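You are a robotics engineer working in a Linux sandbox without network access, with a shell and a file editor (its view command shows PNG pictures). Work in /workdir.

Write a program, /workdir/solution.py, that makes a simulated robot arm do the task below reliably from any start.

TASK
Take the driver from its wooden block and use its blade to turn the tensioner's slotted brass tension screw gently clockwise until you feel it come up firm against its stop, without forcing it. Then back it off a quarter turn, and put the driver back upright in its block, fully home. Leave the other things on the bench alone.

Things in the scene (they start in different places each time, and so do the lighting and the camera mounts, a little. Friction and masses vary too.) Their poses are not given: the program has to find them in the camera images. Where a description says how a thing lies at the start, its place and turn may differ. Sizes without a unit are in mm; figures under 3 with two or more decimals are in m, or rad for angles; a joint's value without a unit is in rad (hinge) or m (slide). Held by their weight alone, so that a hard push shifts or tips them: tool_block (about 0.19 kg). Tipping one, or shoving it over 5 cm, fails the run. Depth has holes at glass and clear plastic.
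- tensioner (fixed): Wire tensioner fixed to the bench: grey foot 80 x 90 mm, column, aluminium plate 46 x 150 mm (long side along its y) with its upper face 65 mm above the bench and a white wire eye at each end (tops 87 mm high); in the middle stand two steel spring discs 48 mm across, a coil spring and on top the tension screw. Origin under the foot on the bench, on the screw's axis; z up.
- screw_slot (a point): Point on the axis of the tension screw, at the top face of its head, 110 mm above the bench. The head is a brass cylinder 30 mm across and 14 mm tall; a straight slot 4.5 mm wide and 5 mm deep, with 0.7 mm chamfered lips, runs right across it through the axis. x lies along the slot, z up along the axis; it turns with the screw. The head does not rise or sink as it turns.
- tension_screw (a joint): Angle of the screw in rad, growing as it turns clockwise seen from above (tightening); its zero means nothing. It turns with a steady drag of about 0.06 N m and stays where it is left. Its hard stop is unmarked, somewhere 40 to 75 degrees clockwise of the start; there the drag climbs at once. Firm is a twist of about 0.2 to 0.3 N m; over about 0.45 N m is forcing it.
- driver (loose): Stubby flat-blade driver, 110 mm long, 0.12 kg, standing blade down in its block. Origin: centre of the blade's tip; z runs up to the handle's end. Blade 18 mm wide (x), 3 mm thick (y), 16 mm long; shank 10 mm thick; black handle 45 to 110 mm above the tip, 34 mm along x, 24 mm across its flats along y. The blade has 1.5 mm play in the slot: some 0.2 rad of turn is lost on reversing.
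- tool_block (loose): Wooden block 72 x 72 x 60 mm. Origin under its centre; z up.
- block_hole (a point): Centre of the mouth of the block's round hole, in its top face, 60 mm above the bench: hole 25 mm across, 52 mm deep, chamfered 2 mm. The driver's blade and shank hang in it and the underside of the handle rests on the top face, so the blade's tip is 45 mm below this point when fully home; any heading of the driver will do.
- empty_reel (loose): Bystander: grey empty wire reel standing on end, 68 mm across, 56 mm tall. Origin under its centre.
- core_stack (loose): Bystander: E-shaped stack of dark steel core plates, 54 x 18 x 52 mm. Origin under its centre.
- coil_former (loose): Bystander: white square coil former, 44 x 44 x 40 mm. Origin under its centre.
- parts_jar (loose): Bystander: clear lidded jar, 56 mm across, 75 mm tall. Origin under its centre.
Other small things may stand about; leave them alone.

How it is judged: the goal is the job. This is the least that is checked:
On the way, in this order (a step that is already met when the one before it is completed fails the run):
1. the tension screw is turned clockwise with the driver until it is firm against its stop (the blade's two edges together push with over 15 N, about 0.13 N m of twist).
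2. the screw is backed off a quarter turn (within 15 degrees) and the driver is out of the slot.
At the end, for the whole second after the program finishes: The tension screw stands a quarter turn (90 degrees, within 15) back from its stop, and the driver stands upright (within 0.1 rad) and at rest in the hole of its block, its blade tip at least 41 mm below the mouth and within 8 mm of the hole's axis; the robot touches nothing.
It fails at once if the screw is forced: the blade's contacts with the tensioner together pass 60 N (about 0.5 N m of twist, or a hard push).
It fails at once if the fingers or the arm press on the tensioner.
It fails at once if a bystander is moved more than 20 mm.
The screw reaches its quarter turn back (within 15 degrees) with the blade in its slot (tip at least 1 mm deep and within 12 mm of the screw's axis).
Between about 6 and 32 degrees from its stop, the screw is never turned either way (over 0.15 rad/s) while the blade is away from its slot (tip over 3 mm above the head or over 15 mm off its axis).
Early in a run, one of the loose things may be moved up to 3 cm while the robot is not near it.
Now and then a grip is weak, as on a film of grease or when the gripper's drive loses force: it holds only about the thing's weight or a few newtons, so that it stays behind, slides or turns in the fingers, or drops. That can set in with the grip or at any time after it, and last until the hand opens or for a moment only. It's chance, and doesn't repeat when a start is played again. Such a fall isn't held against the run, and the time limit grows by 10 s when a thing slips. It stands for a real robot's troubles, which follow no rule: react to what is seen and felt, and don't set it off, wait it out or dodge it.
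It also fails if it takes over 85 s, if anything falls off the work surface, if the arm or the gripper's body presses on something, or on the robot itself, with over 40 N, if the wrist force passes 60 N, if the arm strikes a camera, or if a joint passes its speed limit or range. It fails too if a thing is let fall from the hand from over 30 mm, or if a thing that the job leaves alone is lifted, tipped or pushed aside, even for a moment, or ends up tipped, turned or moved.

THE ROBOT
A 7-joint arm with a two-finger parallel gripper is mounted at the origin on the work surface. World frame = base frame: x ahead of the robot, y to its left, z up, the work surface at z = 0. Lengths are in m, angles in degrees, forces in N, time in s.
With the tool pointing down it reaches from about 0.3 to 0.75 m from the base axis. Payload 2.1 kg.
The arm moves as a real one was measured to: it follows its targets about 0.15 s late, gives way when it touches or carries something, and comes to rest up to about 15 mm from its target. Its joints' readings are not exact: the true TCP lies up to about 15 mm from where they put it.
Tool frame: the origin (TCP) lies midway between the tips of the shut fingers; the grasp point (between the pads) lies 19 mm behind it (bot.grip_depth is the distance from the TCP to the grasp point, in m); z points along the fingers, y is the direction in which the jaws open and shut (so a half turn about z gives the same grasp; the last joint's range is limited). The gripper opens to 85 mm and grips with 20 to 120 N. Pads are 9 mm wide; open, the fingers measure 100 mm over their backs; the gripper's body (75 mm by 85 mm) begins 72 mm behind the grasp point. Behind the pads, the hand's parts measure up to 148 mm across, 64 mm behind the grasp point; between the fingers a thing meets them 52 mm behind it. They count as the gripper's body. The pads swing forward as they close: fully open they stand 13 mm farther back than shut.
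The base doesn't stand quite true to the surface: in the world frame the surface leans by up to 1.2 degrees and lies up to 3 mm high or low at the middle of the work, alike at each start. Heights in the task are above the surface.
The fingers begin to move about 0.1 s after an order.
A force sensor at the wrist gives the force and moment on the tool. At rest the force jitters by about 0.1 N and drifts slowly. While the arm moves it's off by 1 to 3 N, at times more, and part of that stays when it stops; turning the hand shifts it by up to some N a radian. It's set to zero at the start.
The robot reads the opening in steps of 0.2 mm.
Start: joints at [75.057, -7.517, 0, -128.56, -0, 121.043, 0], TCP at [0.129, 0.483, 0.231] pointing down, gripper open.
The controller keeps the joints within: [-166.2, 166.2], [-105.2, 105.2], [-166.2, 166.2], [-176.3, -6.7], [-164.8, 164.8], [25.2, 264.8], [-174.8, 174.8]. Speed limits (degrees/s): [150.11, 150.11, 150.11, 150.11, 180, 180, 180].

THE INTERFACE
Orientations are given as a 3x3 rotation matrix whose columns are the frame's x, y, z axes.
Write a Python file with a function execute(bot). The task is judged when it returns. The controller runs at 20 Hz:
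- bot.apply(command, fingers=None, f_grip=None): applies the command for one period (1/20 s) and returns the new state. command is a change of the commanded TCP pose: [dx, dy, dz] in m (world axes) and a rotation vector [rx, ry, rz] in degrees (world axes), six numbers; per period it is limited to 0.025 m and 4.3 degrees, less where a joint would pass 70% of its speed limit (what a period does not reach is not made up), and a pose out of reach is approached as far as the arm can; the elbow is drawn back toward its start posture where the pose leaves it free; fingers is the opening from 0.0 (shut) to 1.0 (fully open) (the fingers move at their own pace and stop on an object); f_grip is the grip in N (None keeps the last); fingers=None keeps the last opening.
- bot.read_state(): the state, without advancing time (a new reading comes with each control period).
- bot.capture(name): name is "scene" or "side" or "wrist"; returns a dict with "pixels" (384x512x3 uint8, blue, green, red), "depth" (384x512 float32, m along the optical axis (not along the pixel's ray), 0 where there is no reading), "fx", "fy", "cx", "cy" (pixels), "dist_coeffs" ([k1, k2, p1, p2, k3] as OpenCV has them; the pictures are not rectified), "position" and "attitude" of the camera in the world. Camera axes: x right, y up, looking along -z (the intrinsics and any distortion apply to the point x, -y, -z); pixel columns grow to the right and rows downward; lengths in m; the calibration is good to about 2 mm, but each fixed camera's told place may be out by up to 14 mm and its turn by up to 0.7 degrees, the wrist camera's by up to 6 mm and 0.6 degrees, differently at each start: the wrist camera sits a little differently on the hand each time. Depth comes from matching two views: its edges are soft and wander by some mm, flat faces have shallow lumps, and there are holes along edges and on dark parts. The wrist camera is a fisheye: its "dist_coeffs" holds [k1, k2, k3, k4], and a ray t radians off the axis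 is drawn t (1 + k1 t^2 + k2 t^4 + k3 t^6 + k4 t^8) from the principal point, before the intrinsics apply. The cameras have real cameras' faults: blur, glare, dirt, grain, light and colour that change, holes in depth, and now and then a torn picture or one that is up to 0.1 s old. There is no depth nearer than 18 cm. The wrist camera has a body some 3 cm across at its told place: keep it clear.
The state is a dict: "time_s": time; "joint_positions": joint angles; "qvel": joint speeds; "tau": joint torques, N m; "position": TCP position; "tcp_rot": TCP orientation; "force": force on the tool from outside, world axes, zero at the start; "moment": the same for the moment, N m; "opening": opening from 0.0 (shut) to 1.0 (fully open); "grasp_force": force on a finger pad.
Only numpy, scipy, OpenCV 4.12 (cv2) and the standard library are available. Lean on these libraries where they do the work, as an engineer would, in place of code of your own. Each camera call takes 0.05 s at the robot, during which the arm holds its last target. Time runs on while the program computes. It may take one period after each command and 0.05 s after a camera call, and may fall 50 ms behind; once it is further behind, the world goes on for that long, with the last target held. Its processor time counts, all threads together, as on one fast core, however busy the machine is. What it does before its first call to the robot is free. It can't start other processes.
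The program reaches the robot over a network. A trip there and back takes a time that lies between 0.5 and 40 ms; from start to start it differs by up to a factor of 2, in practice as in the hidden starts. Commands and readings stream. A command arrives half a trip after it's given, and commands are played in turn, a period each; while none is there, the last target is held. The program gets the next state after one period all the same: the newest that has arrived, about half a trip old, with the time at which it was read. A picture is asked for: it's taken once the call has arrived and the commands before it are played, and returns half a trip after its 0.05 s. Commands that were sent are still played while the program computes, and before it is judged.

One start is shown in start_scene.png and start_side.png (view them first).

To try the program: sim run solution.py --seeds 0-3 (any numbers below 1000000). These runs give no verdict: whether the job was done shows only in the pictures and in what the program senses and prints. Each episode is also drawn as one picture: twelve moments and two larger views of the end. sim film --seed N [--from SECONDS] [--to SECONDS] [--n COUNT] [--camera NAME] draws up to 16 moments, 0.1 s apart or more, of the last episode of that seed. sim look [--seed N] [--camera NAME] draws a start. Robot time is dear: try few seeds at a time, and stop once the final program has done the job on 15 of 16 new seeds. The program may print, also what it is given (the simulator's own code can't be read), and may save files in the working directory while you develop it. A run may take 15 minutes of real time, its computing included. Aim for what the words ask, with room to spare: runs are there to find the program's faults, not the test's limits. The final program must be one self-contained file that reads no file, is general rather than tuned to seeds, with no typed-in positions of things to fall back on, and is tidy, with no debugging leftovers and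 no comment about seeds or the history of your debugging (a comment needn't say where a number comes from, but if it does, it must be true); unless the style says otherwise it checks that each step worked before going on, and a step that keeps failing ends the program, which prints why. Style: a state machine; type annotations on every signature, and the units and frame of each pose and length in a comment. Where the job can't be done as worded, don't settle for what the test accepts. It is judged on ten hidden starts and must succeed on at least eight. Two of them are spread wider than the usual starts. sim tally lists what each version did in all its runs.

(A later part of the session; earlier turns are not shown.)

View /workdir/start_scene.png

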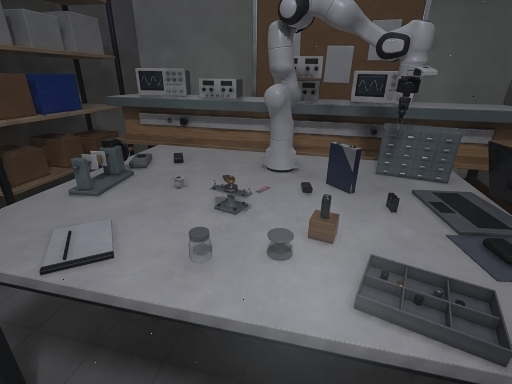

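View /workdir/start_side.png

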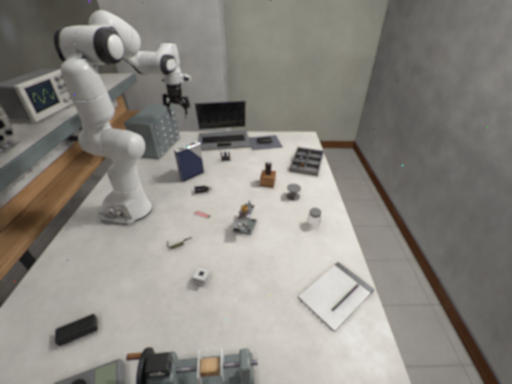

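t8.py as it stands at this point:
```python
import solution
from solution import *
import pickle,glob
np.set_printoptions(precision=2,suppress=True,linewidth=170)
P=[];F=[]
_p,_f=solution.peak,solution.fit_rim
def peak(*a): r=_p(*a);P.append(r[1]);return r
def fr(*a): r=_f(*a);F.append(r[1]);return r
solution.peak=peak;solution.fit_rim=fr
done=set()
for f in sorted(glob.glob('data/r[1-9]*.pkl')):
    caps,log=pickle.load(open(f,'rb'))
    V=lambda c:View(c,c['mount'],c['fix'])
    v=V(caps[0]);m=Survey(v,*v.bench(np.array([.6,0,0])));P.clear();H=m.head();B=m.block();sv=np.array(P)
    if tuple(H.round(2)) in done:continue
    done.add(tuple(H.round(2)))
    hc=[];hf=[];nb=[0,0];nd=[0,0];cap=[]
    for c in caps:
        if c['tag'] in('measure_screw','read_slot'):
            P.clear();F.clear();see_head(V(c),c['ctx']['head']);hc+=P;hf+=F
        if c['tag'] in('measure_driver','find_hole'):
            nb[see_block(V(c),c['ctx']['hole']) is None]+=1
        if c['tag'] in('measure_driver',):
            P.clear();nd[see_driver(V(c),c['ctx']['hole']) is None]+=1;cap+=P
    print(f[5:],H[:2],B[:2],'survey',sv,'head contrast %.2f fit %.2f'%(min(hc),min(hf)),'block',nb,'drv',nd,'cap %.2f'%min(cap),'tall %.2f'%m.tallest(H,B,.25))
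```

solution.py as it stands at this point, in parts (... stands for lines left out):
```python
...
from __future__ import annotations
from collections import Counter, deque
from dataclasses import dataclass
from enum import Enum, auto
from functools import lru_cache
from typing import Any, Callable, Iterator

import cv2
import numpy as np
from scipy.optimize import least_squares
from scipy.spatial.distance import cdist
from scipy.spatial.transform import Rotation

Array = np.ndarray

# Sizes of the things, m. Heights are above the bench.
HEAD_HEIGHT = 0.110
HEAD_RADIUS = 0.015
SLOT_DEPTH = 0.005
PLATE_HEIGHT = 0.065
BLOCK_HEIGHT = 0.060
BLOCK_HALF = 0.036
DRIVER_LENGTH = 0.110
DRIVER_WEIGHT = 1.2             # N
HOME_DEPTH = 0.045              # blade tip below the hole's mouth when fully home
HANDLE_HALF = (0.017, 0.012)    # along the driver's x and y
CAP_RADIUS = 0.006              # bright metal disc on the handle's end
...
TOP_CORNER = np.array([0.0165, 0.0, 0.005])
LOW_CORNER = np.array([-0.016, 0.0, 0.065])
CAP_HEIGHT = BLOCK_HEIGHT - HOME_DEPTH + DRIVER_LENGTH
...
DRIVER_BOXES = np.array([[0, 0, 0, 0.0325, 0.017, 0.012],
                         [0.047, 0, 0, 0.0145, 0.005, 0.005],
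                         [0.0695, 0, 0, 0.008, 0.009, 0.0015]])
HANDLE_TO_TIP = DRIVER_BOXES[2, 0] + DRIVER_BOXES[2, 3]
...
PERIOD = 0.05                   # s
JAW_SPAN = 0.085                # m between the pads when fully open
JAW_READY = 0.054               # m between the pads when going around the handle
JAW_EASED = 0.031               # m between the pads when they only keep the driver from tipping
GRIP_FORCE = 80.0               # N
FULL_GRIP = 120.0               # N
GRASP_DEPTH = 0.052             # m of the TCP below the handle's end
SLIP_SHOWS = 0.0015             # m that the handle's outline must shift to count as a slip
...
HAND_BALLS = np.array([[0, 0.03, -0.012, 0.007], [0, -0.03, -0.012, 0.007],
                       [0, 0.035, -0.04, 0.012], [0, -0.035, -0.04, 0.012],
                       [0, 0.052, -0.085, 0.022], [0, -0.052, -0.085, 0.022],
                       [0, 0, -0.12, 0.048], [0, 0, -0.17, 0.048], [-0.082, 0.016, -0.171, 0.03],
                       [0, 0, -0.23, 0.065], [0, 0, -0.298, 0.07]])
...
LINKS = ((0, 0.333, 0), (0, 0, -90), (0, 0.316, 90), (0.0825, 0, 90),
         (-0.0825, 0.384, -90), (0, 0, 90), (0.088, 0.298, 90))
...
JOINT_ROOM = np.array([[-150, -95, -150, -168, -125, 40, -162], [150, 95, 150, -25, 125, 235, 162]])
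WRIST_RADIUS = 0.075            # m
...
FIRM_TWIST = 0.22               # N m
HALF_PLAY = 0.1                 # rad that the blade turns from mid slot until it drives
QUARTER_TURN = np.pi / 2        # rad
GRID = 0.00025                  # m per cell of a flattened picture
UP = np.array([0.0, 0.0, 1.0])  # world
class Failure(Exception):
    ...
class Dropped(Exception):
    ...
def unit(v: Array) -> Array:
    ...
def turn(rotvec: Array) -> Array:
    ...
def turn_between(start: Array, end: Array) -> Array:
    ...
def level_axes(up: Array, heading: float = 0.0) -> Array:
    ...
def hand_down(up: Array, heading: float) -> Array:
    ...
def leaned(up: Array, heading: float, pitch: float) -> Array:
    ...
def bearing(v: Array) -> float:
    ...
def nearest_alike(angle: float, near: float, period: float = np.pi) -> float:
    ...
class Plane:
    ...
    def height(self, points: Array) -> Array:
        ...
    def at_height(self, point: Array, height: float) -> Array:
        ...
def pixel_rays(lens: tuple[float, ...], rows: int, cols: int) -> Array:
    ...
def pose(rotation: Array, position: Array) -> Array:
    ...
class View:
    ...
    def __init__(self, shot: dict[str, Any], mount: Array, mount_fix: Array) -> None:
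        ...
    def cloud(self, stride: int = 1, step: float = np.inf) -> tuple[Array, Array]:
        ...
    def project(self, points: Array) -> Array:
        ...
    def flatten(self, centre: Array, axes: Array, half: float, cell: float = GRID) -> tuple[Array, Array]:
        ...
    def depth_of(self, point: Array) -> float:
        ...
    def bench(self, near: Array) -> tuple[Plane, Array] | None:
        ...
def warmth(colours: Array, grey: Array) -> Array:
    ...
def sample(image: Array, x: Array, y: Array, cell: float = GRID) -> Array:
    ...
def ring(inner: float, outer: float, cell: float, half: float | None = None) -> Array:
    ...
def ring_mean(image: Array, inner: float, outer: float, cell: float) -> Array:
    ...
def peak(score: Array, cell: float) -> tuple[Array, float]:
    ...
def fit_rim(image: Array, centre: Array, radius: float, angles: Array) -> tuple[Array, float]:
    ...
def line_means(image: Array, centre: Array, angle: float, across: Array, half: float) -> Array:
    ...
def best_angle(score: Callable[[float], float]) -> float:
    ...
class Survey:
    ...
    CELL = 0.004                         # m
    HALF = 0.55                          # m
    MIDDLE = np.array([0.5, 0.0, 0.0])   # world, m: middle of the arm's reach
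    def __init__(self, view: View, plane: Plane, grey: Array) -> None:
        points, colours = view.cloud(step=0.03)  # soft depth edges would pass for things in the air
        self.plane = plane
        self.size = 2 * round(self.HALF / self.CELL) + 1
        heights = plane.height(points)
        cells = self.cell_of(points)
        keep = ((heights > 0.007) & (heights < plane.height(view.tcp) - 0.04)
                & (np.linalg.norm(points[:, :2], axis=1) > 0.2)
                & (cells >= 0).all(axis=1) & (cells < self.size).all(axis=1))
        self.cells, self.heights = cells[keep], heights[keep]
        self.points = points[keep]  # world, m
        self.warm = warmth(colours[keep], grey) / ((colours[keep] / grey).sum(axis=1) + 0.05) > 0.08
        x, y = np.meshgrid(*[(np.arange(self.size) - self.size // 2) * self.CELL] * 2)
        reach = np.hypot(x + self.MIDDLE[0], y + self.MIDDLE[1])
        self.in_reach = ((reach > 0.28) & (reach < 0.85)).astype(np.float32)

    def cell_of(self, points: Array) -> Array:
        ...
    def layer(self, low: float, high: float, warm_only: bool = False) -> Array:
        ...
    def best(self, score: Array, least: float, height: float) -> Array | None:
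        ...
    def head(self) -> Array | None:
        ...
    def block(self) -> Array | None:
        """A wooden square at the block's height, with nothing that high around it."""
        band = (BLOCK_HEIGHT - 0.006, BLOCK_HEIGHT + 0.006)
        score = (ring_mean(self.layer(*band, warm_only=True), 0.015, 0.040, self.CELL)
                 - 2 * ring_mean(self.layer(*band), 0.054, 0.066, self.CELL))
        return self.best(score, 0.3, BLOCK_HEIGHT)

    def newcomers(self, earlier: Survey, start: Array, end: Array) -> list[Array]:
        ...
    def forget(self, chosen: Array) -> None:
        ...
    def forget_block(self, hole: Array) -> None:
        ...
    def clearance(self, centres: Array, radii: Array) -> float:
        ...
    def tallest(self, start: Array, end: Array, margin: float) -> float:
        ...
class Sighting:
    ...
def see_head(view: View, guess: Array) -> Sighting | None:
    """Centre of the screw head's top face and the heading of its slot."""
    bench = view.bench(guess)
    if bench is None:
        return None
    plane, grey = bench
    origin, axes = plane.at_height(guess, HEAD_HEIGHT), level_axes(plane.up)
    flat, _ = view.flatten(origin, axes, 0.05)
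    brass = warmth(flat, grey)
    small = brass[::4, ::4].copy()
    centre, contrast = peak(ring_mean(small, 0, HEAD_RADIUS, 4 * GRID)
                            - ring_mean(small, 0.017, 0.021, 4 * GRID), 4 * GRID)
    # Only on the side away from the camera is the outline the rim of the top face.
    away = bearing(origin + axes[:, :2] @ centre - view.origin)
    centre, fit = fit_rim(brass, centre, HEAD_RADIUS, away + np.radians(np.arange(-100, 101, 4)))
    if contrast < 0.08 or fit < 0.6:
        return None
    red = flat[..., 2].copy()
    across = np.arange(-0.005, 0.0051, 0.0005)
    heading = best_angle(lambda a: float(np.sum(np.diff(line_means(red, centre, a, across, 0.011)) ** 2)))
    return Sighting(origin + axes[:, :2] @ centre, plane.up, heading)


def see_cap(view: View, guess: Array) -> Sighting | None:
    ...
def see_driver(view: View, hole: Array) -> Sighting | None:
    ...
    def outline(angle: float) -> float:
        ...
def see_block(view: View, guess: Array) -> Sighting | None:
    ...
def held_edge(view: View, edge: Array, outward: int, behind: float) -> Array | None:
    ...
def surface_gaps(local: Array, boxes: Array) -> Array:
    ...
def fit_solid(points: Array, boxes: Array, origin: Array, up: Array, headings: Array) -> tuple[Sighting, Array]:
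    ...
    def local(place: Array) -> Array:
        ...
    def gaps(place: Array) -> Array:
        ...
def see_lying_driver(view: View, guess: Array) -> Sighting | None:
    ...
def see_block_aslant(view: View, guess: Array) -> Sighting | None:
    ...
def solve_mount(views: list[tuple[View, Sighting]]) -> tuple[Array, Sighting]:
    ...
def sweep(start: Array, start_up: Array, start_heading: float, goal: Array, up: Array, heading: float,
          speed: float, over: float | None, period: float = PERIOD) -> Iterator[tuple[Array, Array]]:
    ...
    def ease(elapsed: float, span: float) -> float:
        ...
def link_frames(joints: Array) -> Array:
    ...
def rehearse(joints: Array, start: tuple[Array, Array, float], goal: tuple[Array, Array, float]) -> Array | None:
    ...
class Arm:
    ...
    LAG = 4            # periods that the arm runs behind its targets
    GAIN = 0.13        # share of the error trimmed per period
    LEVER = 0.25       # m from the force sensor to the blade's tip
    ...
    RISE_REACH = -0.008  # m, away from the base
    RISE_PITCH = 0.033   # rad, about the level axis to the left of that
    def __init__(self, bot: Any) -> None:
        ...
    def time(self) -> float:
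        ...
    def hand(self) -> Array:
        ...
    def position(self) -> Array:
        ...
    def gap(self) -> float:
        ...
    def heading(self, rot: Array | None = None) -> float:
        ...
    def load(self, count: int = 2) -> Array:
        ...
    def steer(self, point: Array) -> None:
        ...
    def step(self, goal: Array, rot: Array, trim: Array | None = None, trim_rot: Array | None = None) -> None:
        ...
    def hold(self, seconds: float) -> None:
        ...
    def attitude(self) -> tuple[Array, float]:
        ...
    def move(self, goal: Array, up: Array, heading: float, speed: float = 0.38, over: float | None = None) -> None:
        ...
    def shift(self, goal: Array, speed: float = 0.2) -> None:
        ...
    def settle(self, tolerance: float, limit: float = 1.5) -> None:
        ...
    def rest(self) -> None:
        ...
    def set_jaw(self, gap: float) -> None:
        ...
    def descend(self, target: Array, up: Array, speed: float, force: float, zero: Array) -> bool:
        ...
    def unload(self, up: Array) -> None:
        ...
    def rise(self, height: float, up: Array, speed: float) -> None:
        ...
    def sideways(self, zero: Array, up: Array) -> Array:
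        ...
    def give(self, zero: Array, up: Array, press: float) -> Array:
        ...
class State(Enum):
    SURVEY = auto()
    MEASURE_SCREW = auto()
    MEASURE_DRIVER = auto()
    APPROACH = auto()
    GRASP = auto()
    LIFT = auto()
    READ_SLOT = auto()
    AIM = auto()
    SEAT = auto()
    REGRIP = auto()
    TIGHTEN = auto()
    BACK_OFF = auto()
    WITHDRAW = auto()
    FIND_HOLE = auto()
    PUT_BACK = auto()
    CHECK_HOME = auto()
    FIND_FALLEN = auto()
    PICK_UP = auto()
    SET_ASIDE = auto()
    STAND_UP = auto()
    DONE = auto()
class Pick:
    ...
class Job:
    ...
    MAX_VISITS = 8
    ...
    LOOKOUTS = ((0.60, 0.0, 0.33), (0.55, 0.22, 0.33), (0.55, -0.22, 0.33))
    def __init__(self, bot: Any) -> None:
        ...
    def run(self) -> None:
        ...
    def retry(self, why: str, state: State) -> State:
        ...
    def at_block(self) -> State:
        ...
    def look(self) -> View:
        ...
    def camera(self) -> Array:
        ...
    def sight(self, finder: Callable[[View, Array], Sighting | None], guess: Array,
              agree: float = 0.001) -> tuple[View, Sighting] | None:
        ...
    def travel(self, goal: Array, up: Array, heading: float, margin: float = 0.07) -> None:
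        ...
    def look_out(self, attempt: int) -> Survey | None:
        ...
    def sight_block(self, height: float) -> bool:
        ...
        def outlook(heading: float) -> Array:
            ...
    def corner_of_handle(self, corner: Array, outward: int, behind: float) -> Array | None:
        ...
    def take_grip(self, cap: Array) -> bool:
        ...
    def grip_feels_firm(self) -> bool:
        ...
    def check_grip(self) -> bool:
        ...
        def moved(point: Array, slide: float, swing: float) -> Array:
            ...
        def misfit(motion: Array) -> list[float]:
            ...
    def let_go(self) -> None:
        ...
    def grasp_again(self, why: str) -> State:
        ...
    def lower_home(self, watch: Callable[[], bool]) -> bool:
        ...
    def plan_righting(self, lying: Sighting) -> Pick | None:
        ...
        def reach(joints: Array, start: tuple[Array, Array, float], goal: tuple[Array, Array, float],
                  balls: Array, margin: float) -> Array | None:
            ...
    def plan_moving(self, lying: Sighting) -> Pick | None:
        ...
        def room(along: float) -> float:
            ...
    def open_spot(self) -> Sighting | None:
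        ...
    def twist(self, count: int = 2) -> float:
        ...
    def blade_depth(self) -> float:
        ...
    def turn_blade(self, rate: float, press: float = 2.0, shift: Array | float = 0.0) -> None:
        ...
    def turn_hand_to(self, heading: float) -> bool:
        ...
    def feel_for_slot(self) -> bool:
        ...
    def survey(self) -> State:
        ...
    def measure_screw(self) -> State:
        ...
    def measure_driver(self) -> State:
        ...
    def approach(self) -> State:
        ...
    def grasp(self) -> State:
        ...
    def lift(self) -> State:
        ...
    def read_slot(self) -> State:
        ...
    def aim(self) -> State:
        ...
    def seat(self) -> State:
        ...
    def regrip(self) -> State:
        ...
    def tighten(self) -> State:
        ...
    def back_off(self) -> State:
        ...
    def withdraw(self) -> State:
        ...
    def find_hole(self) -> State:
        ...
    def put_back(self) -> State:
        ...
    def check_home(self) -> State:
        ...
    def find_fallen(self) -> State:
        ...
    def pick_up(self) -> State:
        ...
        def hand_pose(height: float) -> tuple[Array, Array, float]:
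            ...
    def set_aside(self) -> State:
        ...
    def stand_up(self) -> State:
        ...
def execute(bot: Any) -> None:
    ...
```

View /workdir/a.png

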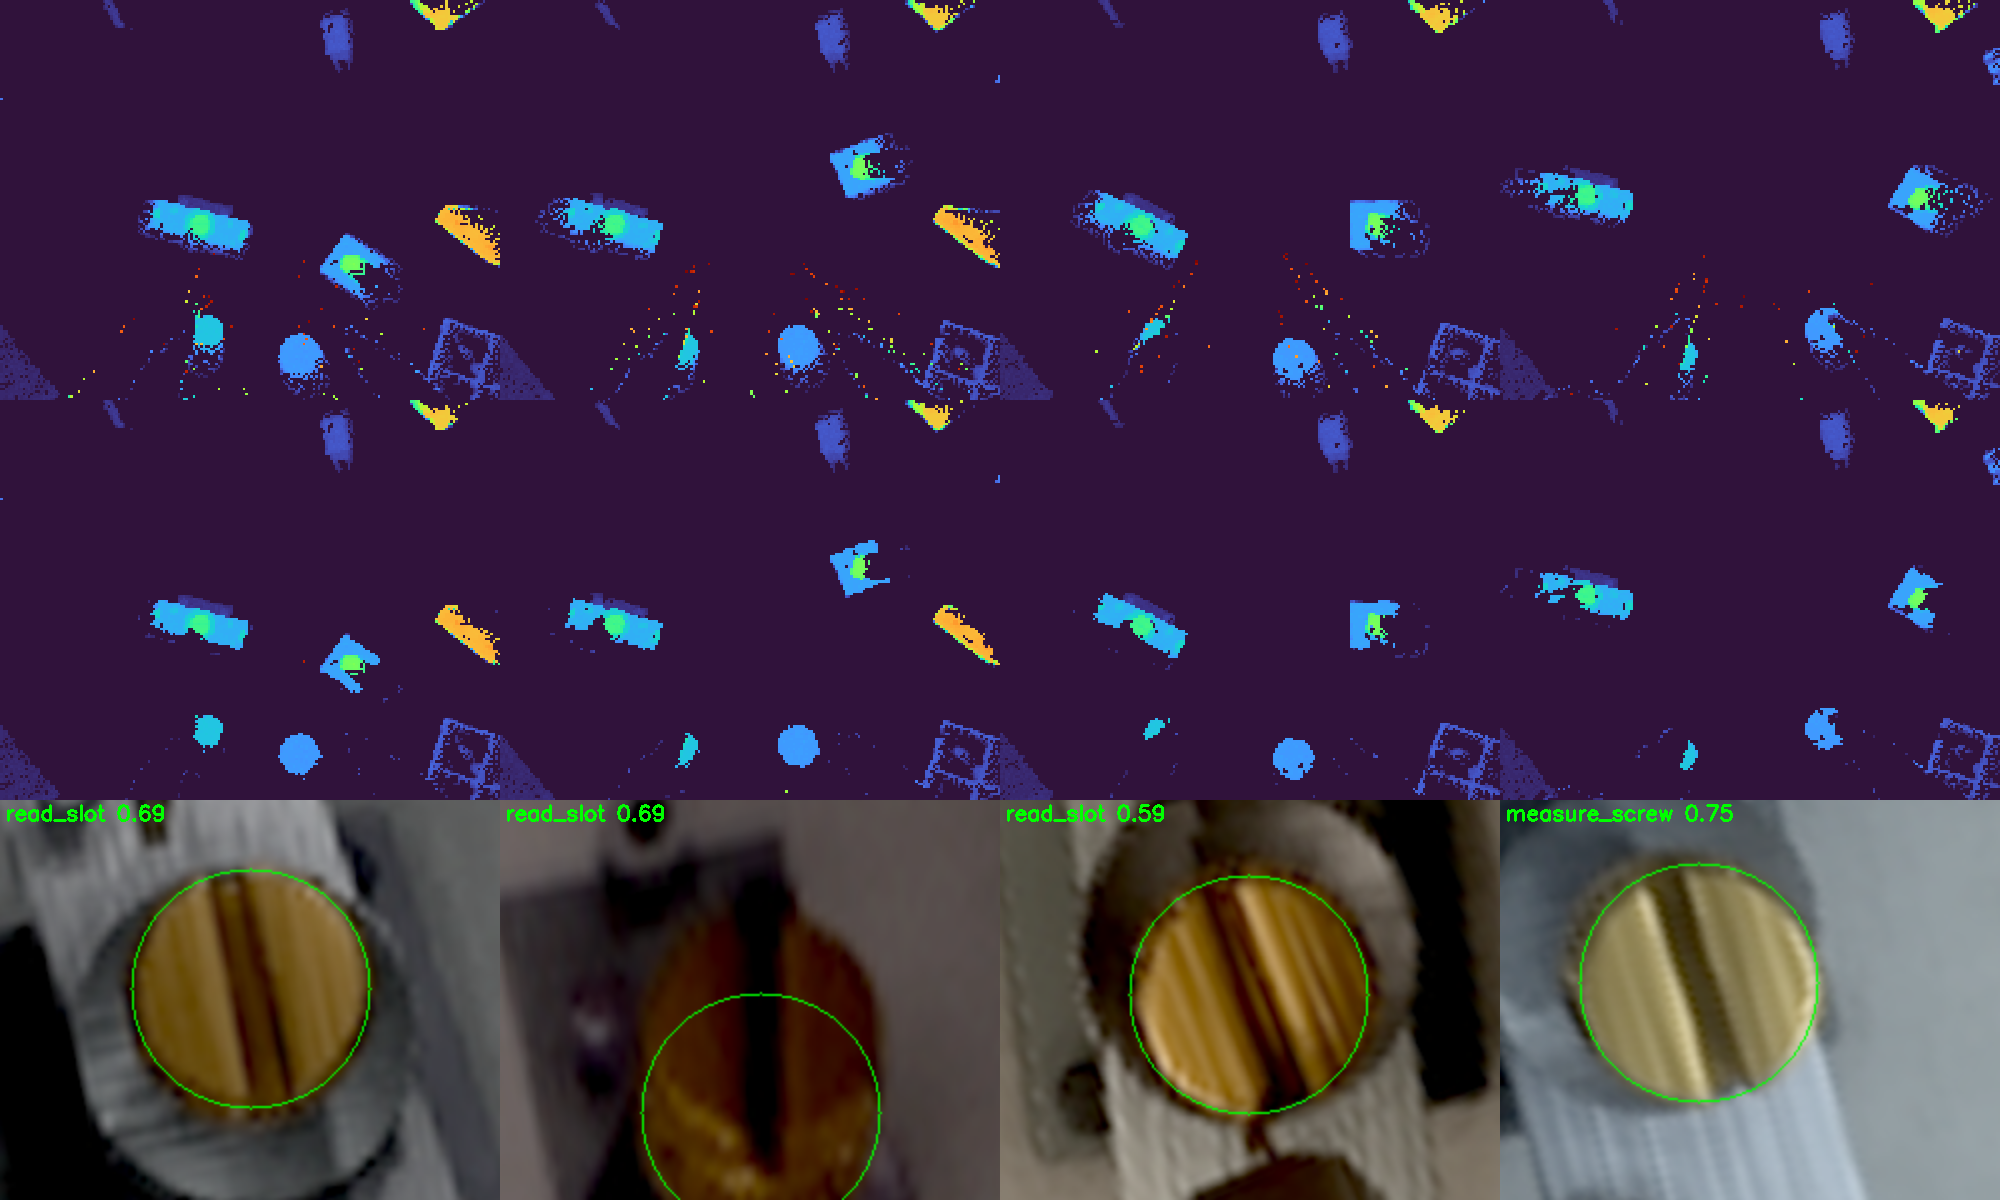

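```bash
cd /workdir; python3 - <<'E'
exec(open('ed.py').read())
rep("fit < 0.6:\n        return None\n    red","fit < 0.45:\n        return None\n    red")
rep("return self.best(score, 0.3, BLOCK_HEIGHT)","return self.best(score, 0.22, BLOCK_HEIGHT)")
rep("        x, y = np.meshgrid(*[(np.arange(self.size)","""        company = KDTree(self.points).query(self.points, k=4, distance_upper_bound=0.012)[0][:, -1]
        self.forget(np.isinf(company))
        x, y = np.meshgrid(*[(np.arange(self.size)""")
rep("from scipy.spatial.distance","from scipy.spatial import KDTree\nfrom scipy.spatial.distance")
save()
E
OMP_NUM_THREADS=1 python3 t8.py | cut -c1-75; cat solution.py | sed -n '560,$p'
```

```text
r10988.pkl [0.44 0.26] [ 0.48 -0.2 ] survey [0.96 0.64] head contrast 0.30 
r11885.pkl [ 0.5  -0.24] [0.51 0.22] survey [0.96 0.68] head contrast 0.51 
r17824.pkl [ 0.42 -0.19] [0.59 0.11] survey [1.   0.63] head contrast 0.78 
r22627.pkl [ 0.59 -0.07] [0.66 0.17] survey [0.96 0.66] head contrast 0.50 
r27128.pkl [ 0.66 -0.2 ] [0.52 0.03] survey [0.96 0.75] head contrast 0.44 
r29972.pkl [ 0.59 -0.21] [0.5  0.19] survey [0.98 0.64] head contrast 0.44 
r38442.pkl [ 0.59 -0.16] [0.59 0.21] survey [1.   0.63] head contrast 0.46 
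r41756.pkl [ 0.62 -0.11] [0.56 0.2 ] survey [0.96 0.69] head contrast 0.57 
r44764.pkl [0.45 0.23] [ 0.56 -0.2 ] survey [0.98 0.75] head contrast 0.27 
r59429.pkl [0.58 0.15] [ 0.45 -0.32] survey [1.   0.65] head contrast 0.56 
r71144.pkl [ 0.54 -0.25] [0.55 0.28] survey [0.93 0.59] head contrast 0.24 
r71805.pkl [0.55 0.23] [ 0.58 -0.16] survey [0.98 0.69] head contrast 0.52 
r73486.pkl [0.47 0.16] [ 0.46 -0.29] survey [0.98 0.67] head contrast 0.39 
r77443.pkl [ 0.53 -0.25] [0.53 0.08] survey [1.   0.68] head contrast 0.48 
r84910.pkl [0.59 0.16] [ 0.5  -0.24] survey [0.98 0.64] head contrast 0.45 
r94901.pkl [0.43 0.34] [ 0.57 -0.14] survey [0.98 0.69] head contrast 0.43 
r97176.pkl [0.6 0.1] [ 0.65 -0.2 ] survey [1.   0.67] head contrast 0.37 fi
    points = points[(plane.height(points) > 0.009) & (plane.height(points) < 0.040)]
    on_handle = np.linalg.norm(points[:, :2] - guess[:2], axis=1) < 0.025
    if on_handle.sum() < 30:
        return None
    on_edge = np.percentile(plane.height(points[on_handle]), 80) > sum(HANDLE_HALF)
    boxes = DRIVER_BOXES[:, [0, 2, 1, 3, 5, 4]] if on_edge else DRIVER_BOXES
    found, fitting = fit_solid(points[::1 + len(points) // 700], boxes, plane.at_height(guess, boxes[0, 5]),
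                               plane.up, np.radians(np.arange(0, 360, 10)))
    on_top = (np.abs(fitting[:, 0]) < 0.03) & (fitting[:, 2] > boxes[0, 5] - 0.004)
    whole = on_top.sum() > 20 and np.ptp(fitting[on_top, 0]) > 0.045 and np.mean(fitting[:, 0] > 0.05) > 0.04
    return found if whole else None


def see_block_aslant(view: View, guess: Array) -> Sighting | None:
    """The hole's mouth from the side, by the block's shape."""
    bench = view.bench(guess)
    if bench is None:
        return None
    plane = bench[0]
    points = view.cloud(2)[0]
    points = points[np.linalg.norm(points[:, :2] - guess[:2], axis=1) < 0.075]
    points = points[(plane.height(points) > 0.02) & (plane.height(points) < BLOCK_HEIGHT + 0.004)]
    if len(points) < 100:
        return None
    box = np.array([[0, 0, -BLOCK_HEIGHT / 2, BLOCK_HALF, BLOCK_HALF, BLOCK_HEIGHT / 2]])
    found, fitting = fit_solid(points, box, plane.at_height(guess, BLOCK_HEIGHT), plane.up,
                               np.radians(np.arange(0, 90, 10)))
    return Sighting(found.point, found.up) if len(fitting) > 0.6 * len(points) else None


def solve_mount(views: list[tuple[View, Sighting]]) -> tuple[Array, Sighting]:
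    """Find the camera's mount error from one point seen at several headings of the hand.

    The part of each sighting that turns with the hand is the mount's error. Returns the
    correction (4x4, tool, m) and the corrected sighting.
    """
    design = np.vstack([np.hstack([np.eye(3), view.hand[:, :2]]) for view, _ in views])
    point = np.linalg.lstsq(design, np.concatenate([s.point for _, s in views]), rcond=None)[0]
    up = np.linalg.lstsq(design, np.concatenate([s.up for _, s in views]), rcond=None)[0]
    view, last = views[-1]
    rotation = turn(np.cross(np.append(up[3:], -1.0), -UP))
    pivot = view.hand.T @ (last.point - view.tcp)  # tool, m
    shift = pivot - rotation @ pivot - np.append(point[3:], 0.0)
    heading = np.mean([nearest_alike(s.heading, last.heading) for _, s in views])
    return pose(rotation, shift), Sighting(point[:3], unit(up[:3]), float(heading))


# ---------------------------------------------------------------- the arm

def sweep(start: Array, start_up: Array, start_heading: float, goal: Array, up: Array, heading: float,
          speed: float, over: float | None, period: float = PERIOD) -> Iterator[tuple[Array, Array]]:
    """World positions (m) and hand orientations, one per period (s), of a smooth move.

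    The hand points against `up`. `speed` is the peak in m/s; `over` is a world z (m) to
    travel at, if the ends are not higher.
    """
    top = max(start[2], goal[2], over or -1.0)
    rise, fall = (top - start[2], top - goal[2]) if over else (0.0, 0.0)
    way = goal - start + UP * (fall - rise)
    swing = np.hypot(heading - start_heading, 1.5 * np.arccos(min(start_up @ up, 1.0)))
    main = max(1.5 * np.linalg.norm(way) / speed, 1.5 * swing / np.radians(82),
               np.sqrt(5 * np.linalg.norm(way)), 0.3)
    rising, falling = np.sqrt(5 * rise), np.sqrt(5 * fall)
    total = 0.6 * rising + main + 0.6 * falling

    def ease(elapsed: float, span: float) -> float:
        share = min(max(elapsed / max(span, 1e-6), 0.0), 1.0)
        return share * share * (3 - 2 * share)

    for t in np.linspace(0, total, int(np.ceil(total / period)) + 1)[1:]:
        share = ease(t - 0.6 * rising, main)
        lift = rise * ease(t, rising) - fall * ease(t - total + falling, falling)
        yield (start + way * share + UP * lift,
               hand_down(unit(start_up + (up - start_up) * share), start_heading + (heading - start_heading) * share))


def link_frames(joints: Array) -> Array:
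    """World poses (7x4x4, m) of the links for joint angles (rad); the last is the tool's."""
    frames = [np.eye(4)]
    for (a, d, alpha), angle in zip(LINKS, joints):
        ca, sa, c, s = np.cos(np.radians(alpha)), np.sin(np.radians(alpha)), np.cos(angle), np.sin(angle)
        frames.append(frames[-1] @ np.array([[c, -s, 0, a], [s * ca, c * ca, -sa, -d * sa],
                                             [s * sa, c * sa, ca, d * ca], [0, 0, 0, 1]]))
    return np.array(frames[1:])


def rehearse(joints: Array, start: tuple[Array, Array, float], goal: tuple[Array, Array, float]) -> Array | None:
    """Joint angles (rad) after a move of the TCP; None if they leave their room on the way.

    Each end is a world position (m), the direction the hand points against, and a heading.
    """
    for position, hand in sweep(*start, *goal, 0.38, 0.22, period=3 * PERIOD):
        frames = link_frames(joints)
        axes, tcp = frames[:, :3, 2], frames[-1, :3, 3]
        jacobian = np.vstack([np.cross(axes, tcp - frames[:, :3, 3]).T, axes.T])
        elbow = -0.1 * joints[2] * np.eye(7)[2]  # the controller draws the elbow back
        error = np.append(position - tcp, turn_between(frames[-1, :3, :3], hand))
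        joints = joints + elbow + np.linalg.lstsq(jacobian, error - jacobian @ elbow, rcond=None)[0]
        if (np.degrees(joints) < JOINT_ROOM[0]).any() or (np.degrees(joints) > JOINT_ROOM[1]).any():
            return None
    return joints


class Arm:
    """Steers a point of the hand along a reference and trims away the arm's standing error."""

    LAG = 4            # periods that the arm runs behind its targets
    GAIN = 0.13        # share of the error trimmed per period
    LEVER = 0.25       # m from the force sensor to the blade's tip
    # Joint friction: what the trim has to change by when the hand stops sinking and rises.
    RISE_REACH = -0.008  # m, away from the base
    RISE_PITCH = 0.033   # rad, about the level axis to the left of that

    def __init__(self, bot: Any) -> None:
        self.bot = bot
        self.state = bot.read_state()
        self.point = np.zeros(3)                        # tool, m: the steered point
        self.goal = np.array(self.state["position"])    # world, m: reference for the point
        self.rot = np.array(self.state["tcp_rot"])      # world: reference for the hand
        self.sent = (self.goal.copy(), self.rot.copy())  # world: the commanded TCP pose
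        self.trim = np.zeros(3)                         # world, m
        self.trim_rot = np.zeros(3)                     # world rotation vector, rad
        self.trail = deque([self.sent], maxlen=self.LAG)
        self.jaw = JAW_SPAN                             # m
        self.holding = False
        self.weakened = False                           # the pads' force has sagged in this grip
        self.recent = deque([self.state], maxlen=8)

    @property
    def time(self) -> float:
        return self.state["time_s"]

    @property
    def hand(self) -> Array:
        """Orientation of the tool, world."""
        return np.asarray(self.state["tcp_rot"])

    @property
    def position(self) -> Array:
        """The steered point, world, m."""
        return self.state["position"] + self.hand @ self.point

    @property
    def gap(self) -> float:
        """Opening between the pads, m."""
        return self.state["opening"] * JAW_SPAN

    def heading(self, rot: Array | None = None) -> float:
        """Heading (rad) of the hand, counted so that it stays within the last joint's range."""
        straight = bearing(self.state["position"]) - np.radians(self.state["joint_positions"][6])
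        return nearest_alike(bearing((self.hand if rot is None else rot)[:, 0]), straight, 2 * np.pi)

    def load(self, count: int = 2) -> Array:
        """Force (N) and moment (N m) in world axes, averaged over the last readings."""
        return np.mean([np.append(s["force"], s["moment"]) for s in list(self.recent)[-count:]], axis=0)

    def steer(self, point: Array) -> None:
        """Steer another point of the hand (tool, m) from where it is now; the command stays."""
        self.point = point.copy()
        self.goal = self.position
        self.trim = self.sent[0] + self.sent[1] @ point - self.goal
        self.trail = deque([(self.goal, self.rot)], maxlen=self.LAG)

    def step(self, goal: Array, rot: Array, trim: Array | None = None, trim_rot: Array | None = None) -> None:
        """One period toward a reference (world, m); the trims weigh each world axis' feedback."""
        late_goal, late_rot = self.trail[0]
        if trim is not None:
            self.trim = np.clip(self.trim + self.GAIN * trim * (late_goal - self.position), -0.03, 0.03)
        if trim_rot is not None:
            self.trim_rot = np.clip(self.trim_rot + self.GAIN * trim_rot * turn_between(self.hand, late_rot),
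                                    -0.06, 0.06)
        self.goal, self.rot = goal, rot
        self.trail.append((goal, rot))
        hand = turn(self.trim_rot) @ rot
        tcp = goal + self.trim - hand @ self.point
        shift, spin = tcp - self.sent[0], turn_between(self.sent[1], hand)
        shift *= min(1.0, 0.024 / (np.linalg.norm(shift) + 1e-12))
        spin *= min(1.0, np.radians(4.2) / (np.linalg.norm(spin) + 1e-12))
        self.state = self.bot.apply(np.append(shift, np.degrees(spin)), self.jaw / JAW_SPAN,
                                    FULL_GRIP if self.weakened else GRIP_FORCE)
        self.weakened |= self.holding and self.state["grasp_force"] < 0.75 * GRIP_FORCE
        self.sent = (self.sent[0] + shift, turn(spin) @ self.sent[1])
        self.recent.append(self.state)
        if self.holding and self.gap < HANDLE_HALF[1]:
            self.holding = False
            raise Dropped

    def hold(self, seconds: float) -> None:
        for _ in range(round(seconds / PERIOD)):
            self.step(self.goal, self.rot)

    @property
    def attitude(self) -> tuple[Array, float]:
        """Reference of the hand: the world direction it points against, and its heading."""
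        return -self.rot[:, 2], self.heading(self.rot)

    def move(self, goal: Array, up: Array, heading: float, speed: float = 0.38, over: float | None = None) -> None:
        """Go smoothly to a world point (m); see `sweep`."""
        for point, hand in sweep(self.goal, *self.attitude, goal, up, heading, speed, over):
            self.step(point, hand)

    def shift(self, goal: Array, speed: float = 0.2) -> None:
        """Go smoothly to a world point (m) without turning the hand; `speed` in m/s."""
        self.move(goal, *self.attitude, speed)

    def settle(self, tolerance: float, limit: float = 1.5) -> None:
        """Trim until the point is within the tolerance (m), for at most `limit` seconds."""
        self.hold(0.15)
        for _ in range(round(limit / PERIOD)):
            if (np.linalg.norm(self.goal - self.position) < tolerance
                    and np.linalg.norm(turn_between(self.hand, self.rot)) < 0.006 + 3 * tolerance):
                return
            self.step(self.goal, self.rot, np.ones(3), np.ones(3))

    def rest(self) -> None:
        """Wait until the hand stands still, making up what the controller cut from a move."""
        for _ in range(2):
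            self.hold(0.15)
            for _ in range(14):
                before, now = self.recent[-3], self.state
                if (np.linalg.norm(now["position"] - before["position"]) < 0.0004
                        and np.linalg.norm(turn_between(before["tcp_rot"], now["tcp_rot"])) < 0.002):
                    break
                self.hold(PERIOD)
            if (np.linalg.norm(self.goal - self.position) < 0.025
                    and np.linalg.norm(turn_between(self.hand, self.rot)) < 0.1):
                return
            self.sent = (np.array(self.state["position"]), self.hand.copy())
            self.trim, self.trim_rot = np.zeros(3), np.zeros(3)
            self.hold(0.3)

    def set_jaw(self, gap: float) -> None:
        """Order an opening (m), 0 to grip, and wait until the fingers stop."""
        self.jaw, self.holding, self.weakened = gap, False, False
        self.hold(0.25)
        for _ in range(20):
            if abs(self.recent[-3]["opening"] - self.state["opening"]) * JAW_SPAN < 0.0003:
                break
            self.hold(PERIOD)
        self.holding = gap == 0.0
        self.hold(PERIOD)

    def descend(self, target: Array, up: Array, speed: float, force: float, zero: Array) -> bool:
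        """Go straight down toward a world point (m); True if something pushes back first.

        `speed` is in m/s; `force` (N) is counted from the load `zero`.
        """
        height = float((self.goal - target) @ up)
        for left in np.append(np.arange(height, 0, -speed * PERIOD)[1:], np.zeros(self.LAG)):
            push = (self.load() - zero)[:3] @ up
            if push > force:
                return True
            self.step(target + up * left, self.rot, (1 - UP) * (push < 1.5), UP * (push < 1.5))
        return False

    def unload(self, up: Array) -> None:
        """After sinking, take up the joints' friction the other way, ready to rise."""
        self.steer(self.point)
        outward = level_axes(UP, bearing(self.goal))
        push = self.trim @ up
        for _ in range(3):
            self.trim = self.trim + (outward[:, 0] * self.RISE_REACH - up * min(push, 0.0)) / 3
            self.trim_rot = self.trim_rot + outward[:, 1] * self.RISE_PITCH / 3
            self.hold(PERIOD)
< truncated lines 282-681 >
...g(goal) + swing)
            found = self.sight(see_head, self.head.point)
            if found is None:
                return self.retry("the screw's head cannot be made out", State.SURVEY)
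            views.append(found)
        self.mount_fix, self.head = solve_mount(views)
        # Of the slot's two headings, take the one that leaves the last joint room for both turns.
        self.head.heading = nearest_alike(self.head.heading, bearing(goal) + np.radians(15))
        self.start_heading = self.head.heading
        return State.MEASURE_DRIVER

    def measure_driver(self) -> State:
        """From right above, find the hole and the heading of the handle's flats."""
        self.arm.jaw = JAW_READY
        if not self.sight_block(CAP_HEIGHT + 0.04):
            return self.retry("the block cannot be made out", State.SURVEY)
        found = self.sight(see_driver, self.hole.point)
        if found is None:
            return self.retry("the driver is not seen in its block", State.FIND_FALLEN)
        self.driver = found[1]
        self.driver.heading = nearest_alike(self.driver.heading, bearing(self.driver.point))
        return State.APPROACH

    def approach(self) -> State:
        """Bring the open fingers down beside the handle's flats."""
        arm, up = self.arm, self.driver.up
        self.travel(self.driver.point + up * 0.02, up, self.driver.heading, 0.05)
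        arm.settle(0.003, 0.5)
        # Where the cap shows, it corrects for the change of posture.
        found = self.sight(see_cap, self.driver.point)
        self.block_shift = np.zeros(3) if found is None else found[1].point - self.driver.point
        self.hole.point = self.hole.point + self.block_shift
        self.driver.point = self.driver.point + self.block_shift
        if arm.descend(self.driver.point - up * GRASP_DEPTH, up, 0.06, 8.0, arm.load(4)):
            self.let_go()
            return self.retry("the fingers met something on the way down", State.MEASURE_DRIVER)
        return State.GRASP

    def grasp(self) -> State:
        """Close on the driver as it stands in its block."""
        self.arm.settle(0.0015, 0.6)
        if self.take_grip(self.driver.point):
            return State.LIFT
        if self.arm.weakened:
            return self.grasp_again("the grip is weak")
        self.let_go()
        return self.retry("the fingers are not on the handle's flats", State.MEASURE_DRIVER)

    def lift(self) -> State:
        """Draw the driver out, making sure that it comes along while it is still in the hole."""
        arm, up = self.arm, self.hole.up
        arm.unload(up)
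        for height in (0.016, 0.022):  # m
            arm.rise(height, up, 0.045)
            if not self.check_grip():
                arm.descend(self.hole.point - up * (HOME_DEPTH + 0.003), up, 0.04, 4.0, arm.load(4))
                return self.grasp_again("the driver slipped in the fingers")
        arm.rise(0.022, up, 0.06)
        return State.FIND_HOLE if self.screw_set else State.READ_SLOT

    def read_slot(self) -> State:
        """Hold the driver behind the head, out of the camera's way, and read the slot."""
        up, heading = self.head.up, self.head.heading
        for behind, swing in ((0.02, 0.0), (0.03, 0.6), (0.03, -0.6)):  # m, rad: other glare at each try
            self.travel(self.head.point + level_axes(up, heading + swing) @ [behind, 0, 0.045], up, heading + swing)
            found = self.sight(see_head, self.head.point)
            self.check_grip()
            if found is not None:
                break
        else:
            return self.retry("the slot cannot be read", State.READ_SLOT)
        self.head.heading = nearest_alike(found[1].heading, heading)
        if self.stop_heading is None:
            return State.AIM
        backed = self.head.heading - self.stop_heading
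        print(f"{self.arm.time:.1f} s: the slot stands {np.degrees(backed):.0f} degrees back from the stop")
        self.screw_set = abs(backed - QUARTER_TURN) < np.radians(6)
        if not self.screw_set:
            return self.retry("the screw is off its mark", State.AIM)
        if self.slipped:
            return self.retry("the grip is not fit for carrying", State.AIM)
        return State.FIND_HOLE

    def aim(self) -> State:
        """Bring the blade just above the slot, in line with it."""
        arm, up = self.arm, self.head.up
        arm.move(self.head.point + up * 0.026, up, self.head.heading)
        arm.settle(0.002, 0.6)
        self.check_grip()
        arm.descend(self.head.point + up * 0.007, up, 0.016, 6.0, arm.load(4))
        self.zero = arm.load(6)
        return State.SEAT

    def seat(self) -> State:
        """Lower the blade to the floor of the slot."""
        arm, up = self.arm, self.head.up
        arm.descend(self.head.point - up * (SLOT_DEPTH + 0.008), up, 0.011, 3.0, self.zero)
        arm.hold(0.15)
        if not self.check_grip():
            return self.retry("the driver slipped in the fingers", State.REGRIP)
        if self.blade_depth() < 0.003:
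            found = self.feel_for_slot()
            if not self.check_grip():
                return self.retry("the driver slipped in the fingers", State.REGRIP)
            if not found:
                return self.retry("the blade did not find the slot", State.WITHDRAW)
            side = level_axes(up, self.head.heading)[:, 1]
            self.head.point = self.head.point + side * ((arm.position - self.head.point) @ side)
        return State.TIGHTEN if self.stop_heading is None else State.BACK_OFF

    def regrip(self) -> State:
        """With the driver standing in the slot, ease the fingers off it and take it anew."""
        arm, up = self.arm, self.head.up
        floor = self.head.point - up * SLOT_DEPTH  # world, m
        arm.steer(UP * (DRIVER_LENGTH - GRASP_DEPTH))
        arm.set_jaw(JAW_EASED)
        arm.move(floor, up, self.head.heading, speed=0.05)
        arm.settle(0.001, 1.0)
        self.zero = arm.load(4) - np.append(UP * DRIVER_WEIGHT, np.zeros(3))
        if not self.take_grip(floor + up * DRIVER_LENGTH):
            return self.retry("no firm grip on the handle's flats", State.REGRIP)
        return State.SEAT

    def tighten(self) -> State:
        """Turn clockwise, ever slower as the twist grows, until the screw is firm."""
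        arm = self.arm
        while self.twist(3) < FIRM_TWIST:
            turned = self.start_heading - arm.heading(arm.rot)
            if not self.grip_feels_firm():
                return self.retry("the grip gave way in turning", State.REGRIP)
            self.head.heading = min(self.head.heading, arm.heading() + HALF_PLAY)
            if turned > np.radians(98):
                self.head.heading = self.start_heading - np.radians(45)
                return self.retry("no stop was felt", State.WITHDRAW)
            brisk = turned < np.radians(34) and self.twist() < 0.15
            self.turn_blade(-np.radians(25 if brisk else np.clip(32 * (0.26 - self.twist()), 1, 6)))
        arm.hold(0.25)
        self.head.heading = arm.heading() + HALF_PLAY
        if not self.check_grip():
            return self.retry("the driver slipped in the fingers", State.REGRIP)
        self.stop_heading = self.head.heading
        print(f"{arm.time:.1f} s: firm at {self.twist(4):.2f} N m, "
              f"{np.degrees(self.start_heading - self.stop_heading):.0f} degrees from the start")
        return State.BACK_OFF

    def back_off(self) -> State:
        """Turn the slot to a quarter turn from the stop, then centre the blade in its play."""
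        arm = self.arm
        wanted = self.stop_heading + QUARTER_TURN
        way = np.sign(wanted - self.head.heading)
        arrived = self.turn_hand_to(wanted + way * HALF_PLAY)
        self.head.heading += way * max(0.0, way * (arm.heading() - self.head.heading) - HALF_PLAY)
        if not (arrived and self.turn_hand_to(self.head.heading + way * 0.02) and self.check_grip()):
            return self.retry("the grip gave way in backing off", State.REGRIP)
        self.screw_set = True
        return State.WITHDRAW

    def withdraw(self) -> State:
        """Lift the blade out, making sure that the driver comes along."""
        arm, up = self.arm, self.head.up
        arm.unload(up)
        arm.rise(0.016, up, 0.03)
        if not self.check_grip():
            return self.retry("the driver stayed behind", State.SEAT)
        return State.READ_SLOT

    def find_hole(self) -> State:
        if not self.sight_block(BLOCK_HEIGHT + 0.05):
            return self.retry("the block cannot be made out", State.FIND_HOLE)
        self.hole.point = self.hole.point + self.block_shift
        return State.PUT_BACK

    def put_back(self) -> State:
        up = self.hole.up
        self.check_grip()
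        self.travel(self.hole.point + up * 0.03, up, self.arm.heading(self.arm.rot), 0.03)
        if not self.lower_home(self.check_grip):
            return self.retry("the blade did not find the hole", State.FIND_HOLE)
        return State.CHECK_HOME

    def check_home(self) -> State:
        if not self.sight_block(CAP_HEIGHT + 0.04):
            return self.retry("the block cannot be made out", State.SURVEY)
        found = self.sight(see_driver, self.hole.point)
        if found is None:
            return self.retry("the driver is not seen in its block", State.FIND_FALLEN)
        if np.linalg.norm(np.cross(found[1].point - self.hole.point, self.hole.up)) > 0.007:
            return self.retry("the driver stands askew", State.MEASURE_DRIVER)
        return State.DONE

    def find_fallen(self) -> State:
        """Look over the bench for the driver, then closely from above."""
        found = self.look_out(self.visits[State.FIND_FALLEN])
        block = None if found is None else found.block()
        if block is None:
            return self.retry("the block is not in sight", State.FIND_FALLEN)
        self.hole = Sighting(block, found.plane.up)
        if found.tallest(block, block, 0.025) > CAP_HEIGHT - 0.01:
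            return self.at_block()
        self.map, view = found, self.look()
        for guess in found.newcomers(self.first_map, self.head.point, block):
            lying = see_lying_driver(view, guess)
            if lying is not None:
                break
        else:
            return self.retry("the fallen driver is not in sight", State.FIND_FALLEN)
        local = (found.points - lying.point) @ level_axes(lying.up, lying.heading)  # driver's frame, m
        if np.sum((np.abs(local[:, 0] - 0.0225) < 0.05) & (np.abs(local[:, 1]) < 0.01) & (found.heights > 0.05)) > 10:
            raise Failure("the fallen driver lies under something")
        found.forget((np.abs(local[:, 0] - 0.0225) < 0.065) & (np.abs(local[:, 1]) < 0.025) & (found.heights < 0.04))
        pick = self.plan_righting(lying) or self.plan_moving(lying)
        if pick is None:
            raise Failure("the hand has no room to take the fallen driver")
        self.lying, self.pick = lying, pick
        return State.PICK_UP

    def pick_up(self) -> State:
        """Take the lying driver across its handle, with the fingertips just off the bench."""
        arm, up, pick = self.arm, self.lying.up, self.pick

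        def hand_pose(height: float) -> tuple[Array, Array, float]:
            """TCP (world, m) at a height (m) over its gripping place, and the hand's attitude."""
            heading = nearest_alike(self.lying.heading, pick.heading)
            lean = leaned(up, heading, pick.pitch)
            middle = self.lying.point + level_axes(up, self.lying.heading)[:, 0] * pick.along
            return middle - lean * 0.01 / np.cos(pick.pitch) + up * height, lean, heading

        self.travel(*hand_pose(0.08), 0.2)
        found = self.sight(see_lying_driver, self.lying.point, 0.003)
        if found is None:
            return self.retry("the fallen driver cannot be made out", State.FIND_FALLEN)
        self.lying = found[1]
        arm.move(*hand_pose(0.045))
        arm.settle(0.002, 0.8)
        zero = arm.load(4)
        if arm.descend(hand_pose(0.012)[0], up, 0.05, 6.0, zero):
            return self.retry("the fingers met something on the way down", State.FIND_FALLEN)
        arm.descend(hand_pose(-0.018)[0], up, 0.025, 4.0, zero)
        arm.unload(up)
        arm.rise(0.006, up, 0.025)
        arm.set_jaw(0.0)
        self.grip_gap = arm.gap
        if not 2 * HANDLE_HALF[1] - 0.005 < arm.gap < 2 * HANDLE_HALF[0] + 0.004:
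            arm.set_jaw(JAW_READY)
            return self.retry("the fallen driver was missed", State.FIND_FALLEN)
        tip = self.lying.point + level_axes(up, self.lying.heading)[:, 0] * HANDLE_TO_TIP  # world, m
        arm.steer(arm.hand.T @ (tip - arm.state["position"]) * [1, 0, 1])
        arm.rise(0.015, up, 0.05)
        if not self.grip_feels_firm():
            arm.descend(arm.goal - up * 0.015, up, 0.04, 4.0, arm.load(4))
            raise Dropped
        return State.SET_ASIDE if pick.stand_heading is None else State.STAND_UP

    def set_aside(self) -> State:
        """Lay the driver down where there is room to take it with the hand pitched."""
        arm, up = self.arm, self.lying.up
        spot = self.open_spot() or self.lying
        tip = spot.point + level_axes(up, spot.heading)[:, 0] * HANDLE_TO_TIP  # world, m
        self.travel(tip + up * 0.025, up, arm.heading(arm.rot) + spot.heading - self.lying.heading, 0.12)
        arm.rest()
        arm.descend(tip - up * 0.02, up, 0.035, 4.0, arm.load(4))
        arm.steer(np.zeros(3))
        arm.set_jaw(JAW_READY)
        arm.unload(up)
        arm.rise(0.035, up, 0.1)
        pick = self.plan_righting(spot)
        if pick is None:
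            raise Failure("there is no room on the bench to stand the fallen driver up")
        self.lying, self.pick = spot, pick
        return State.PICK_UP

    def stand_up(self) -> State:
        """Pitch the driver upright over the block and lower it into the hole."""
        pitch, heading = self.pick.pitch, self.pick.stand_heading
        lean = leaned(self.hole.up, heading, pitch - np.pi / 2)
        # Stop short of the block, so that all of it is far enough for the camera's depth.
        short = level_axes(self.hole.up, heading) @ [-0.05, 0, 0.06]
        self.travel(self.hole.point + short, lean, heading, 0.2)
        found = self.sight(see_block_aslant, self.hole.point, 0.002)
        if found is None:
            return self.retry("the block cannot be made out", State.STAND_UP)
        self.hole = found[1]
        if not self.lower_home(self.grip_feels_firm):
            return self.retry("the blade did not find the hole", State.STAND_UP)
        self.map.forget_block(self.hole.point)
        return self.at_block()


def execute(bot: Any) -> None:
    cv2.setNumThreads(1)
    try:
        Job(bot).run()
        print("Done: the screw is a quarter turn back from its stop and the driver is home.")
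    except Failure as why:
        print(f"Gave up: {why}")
```

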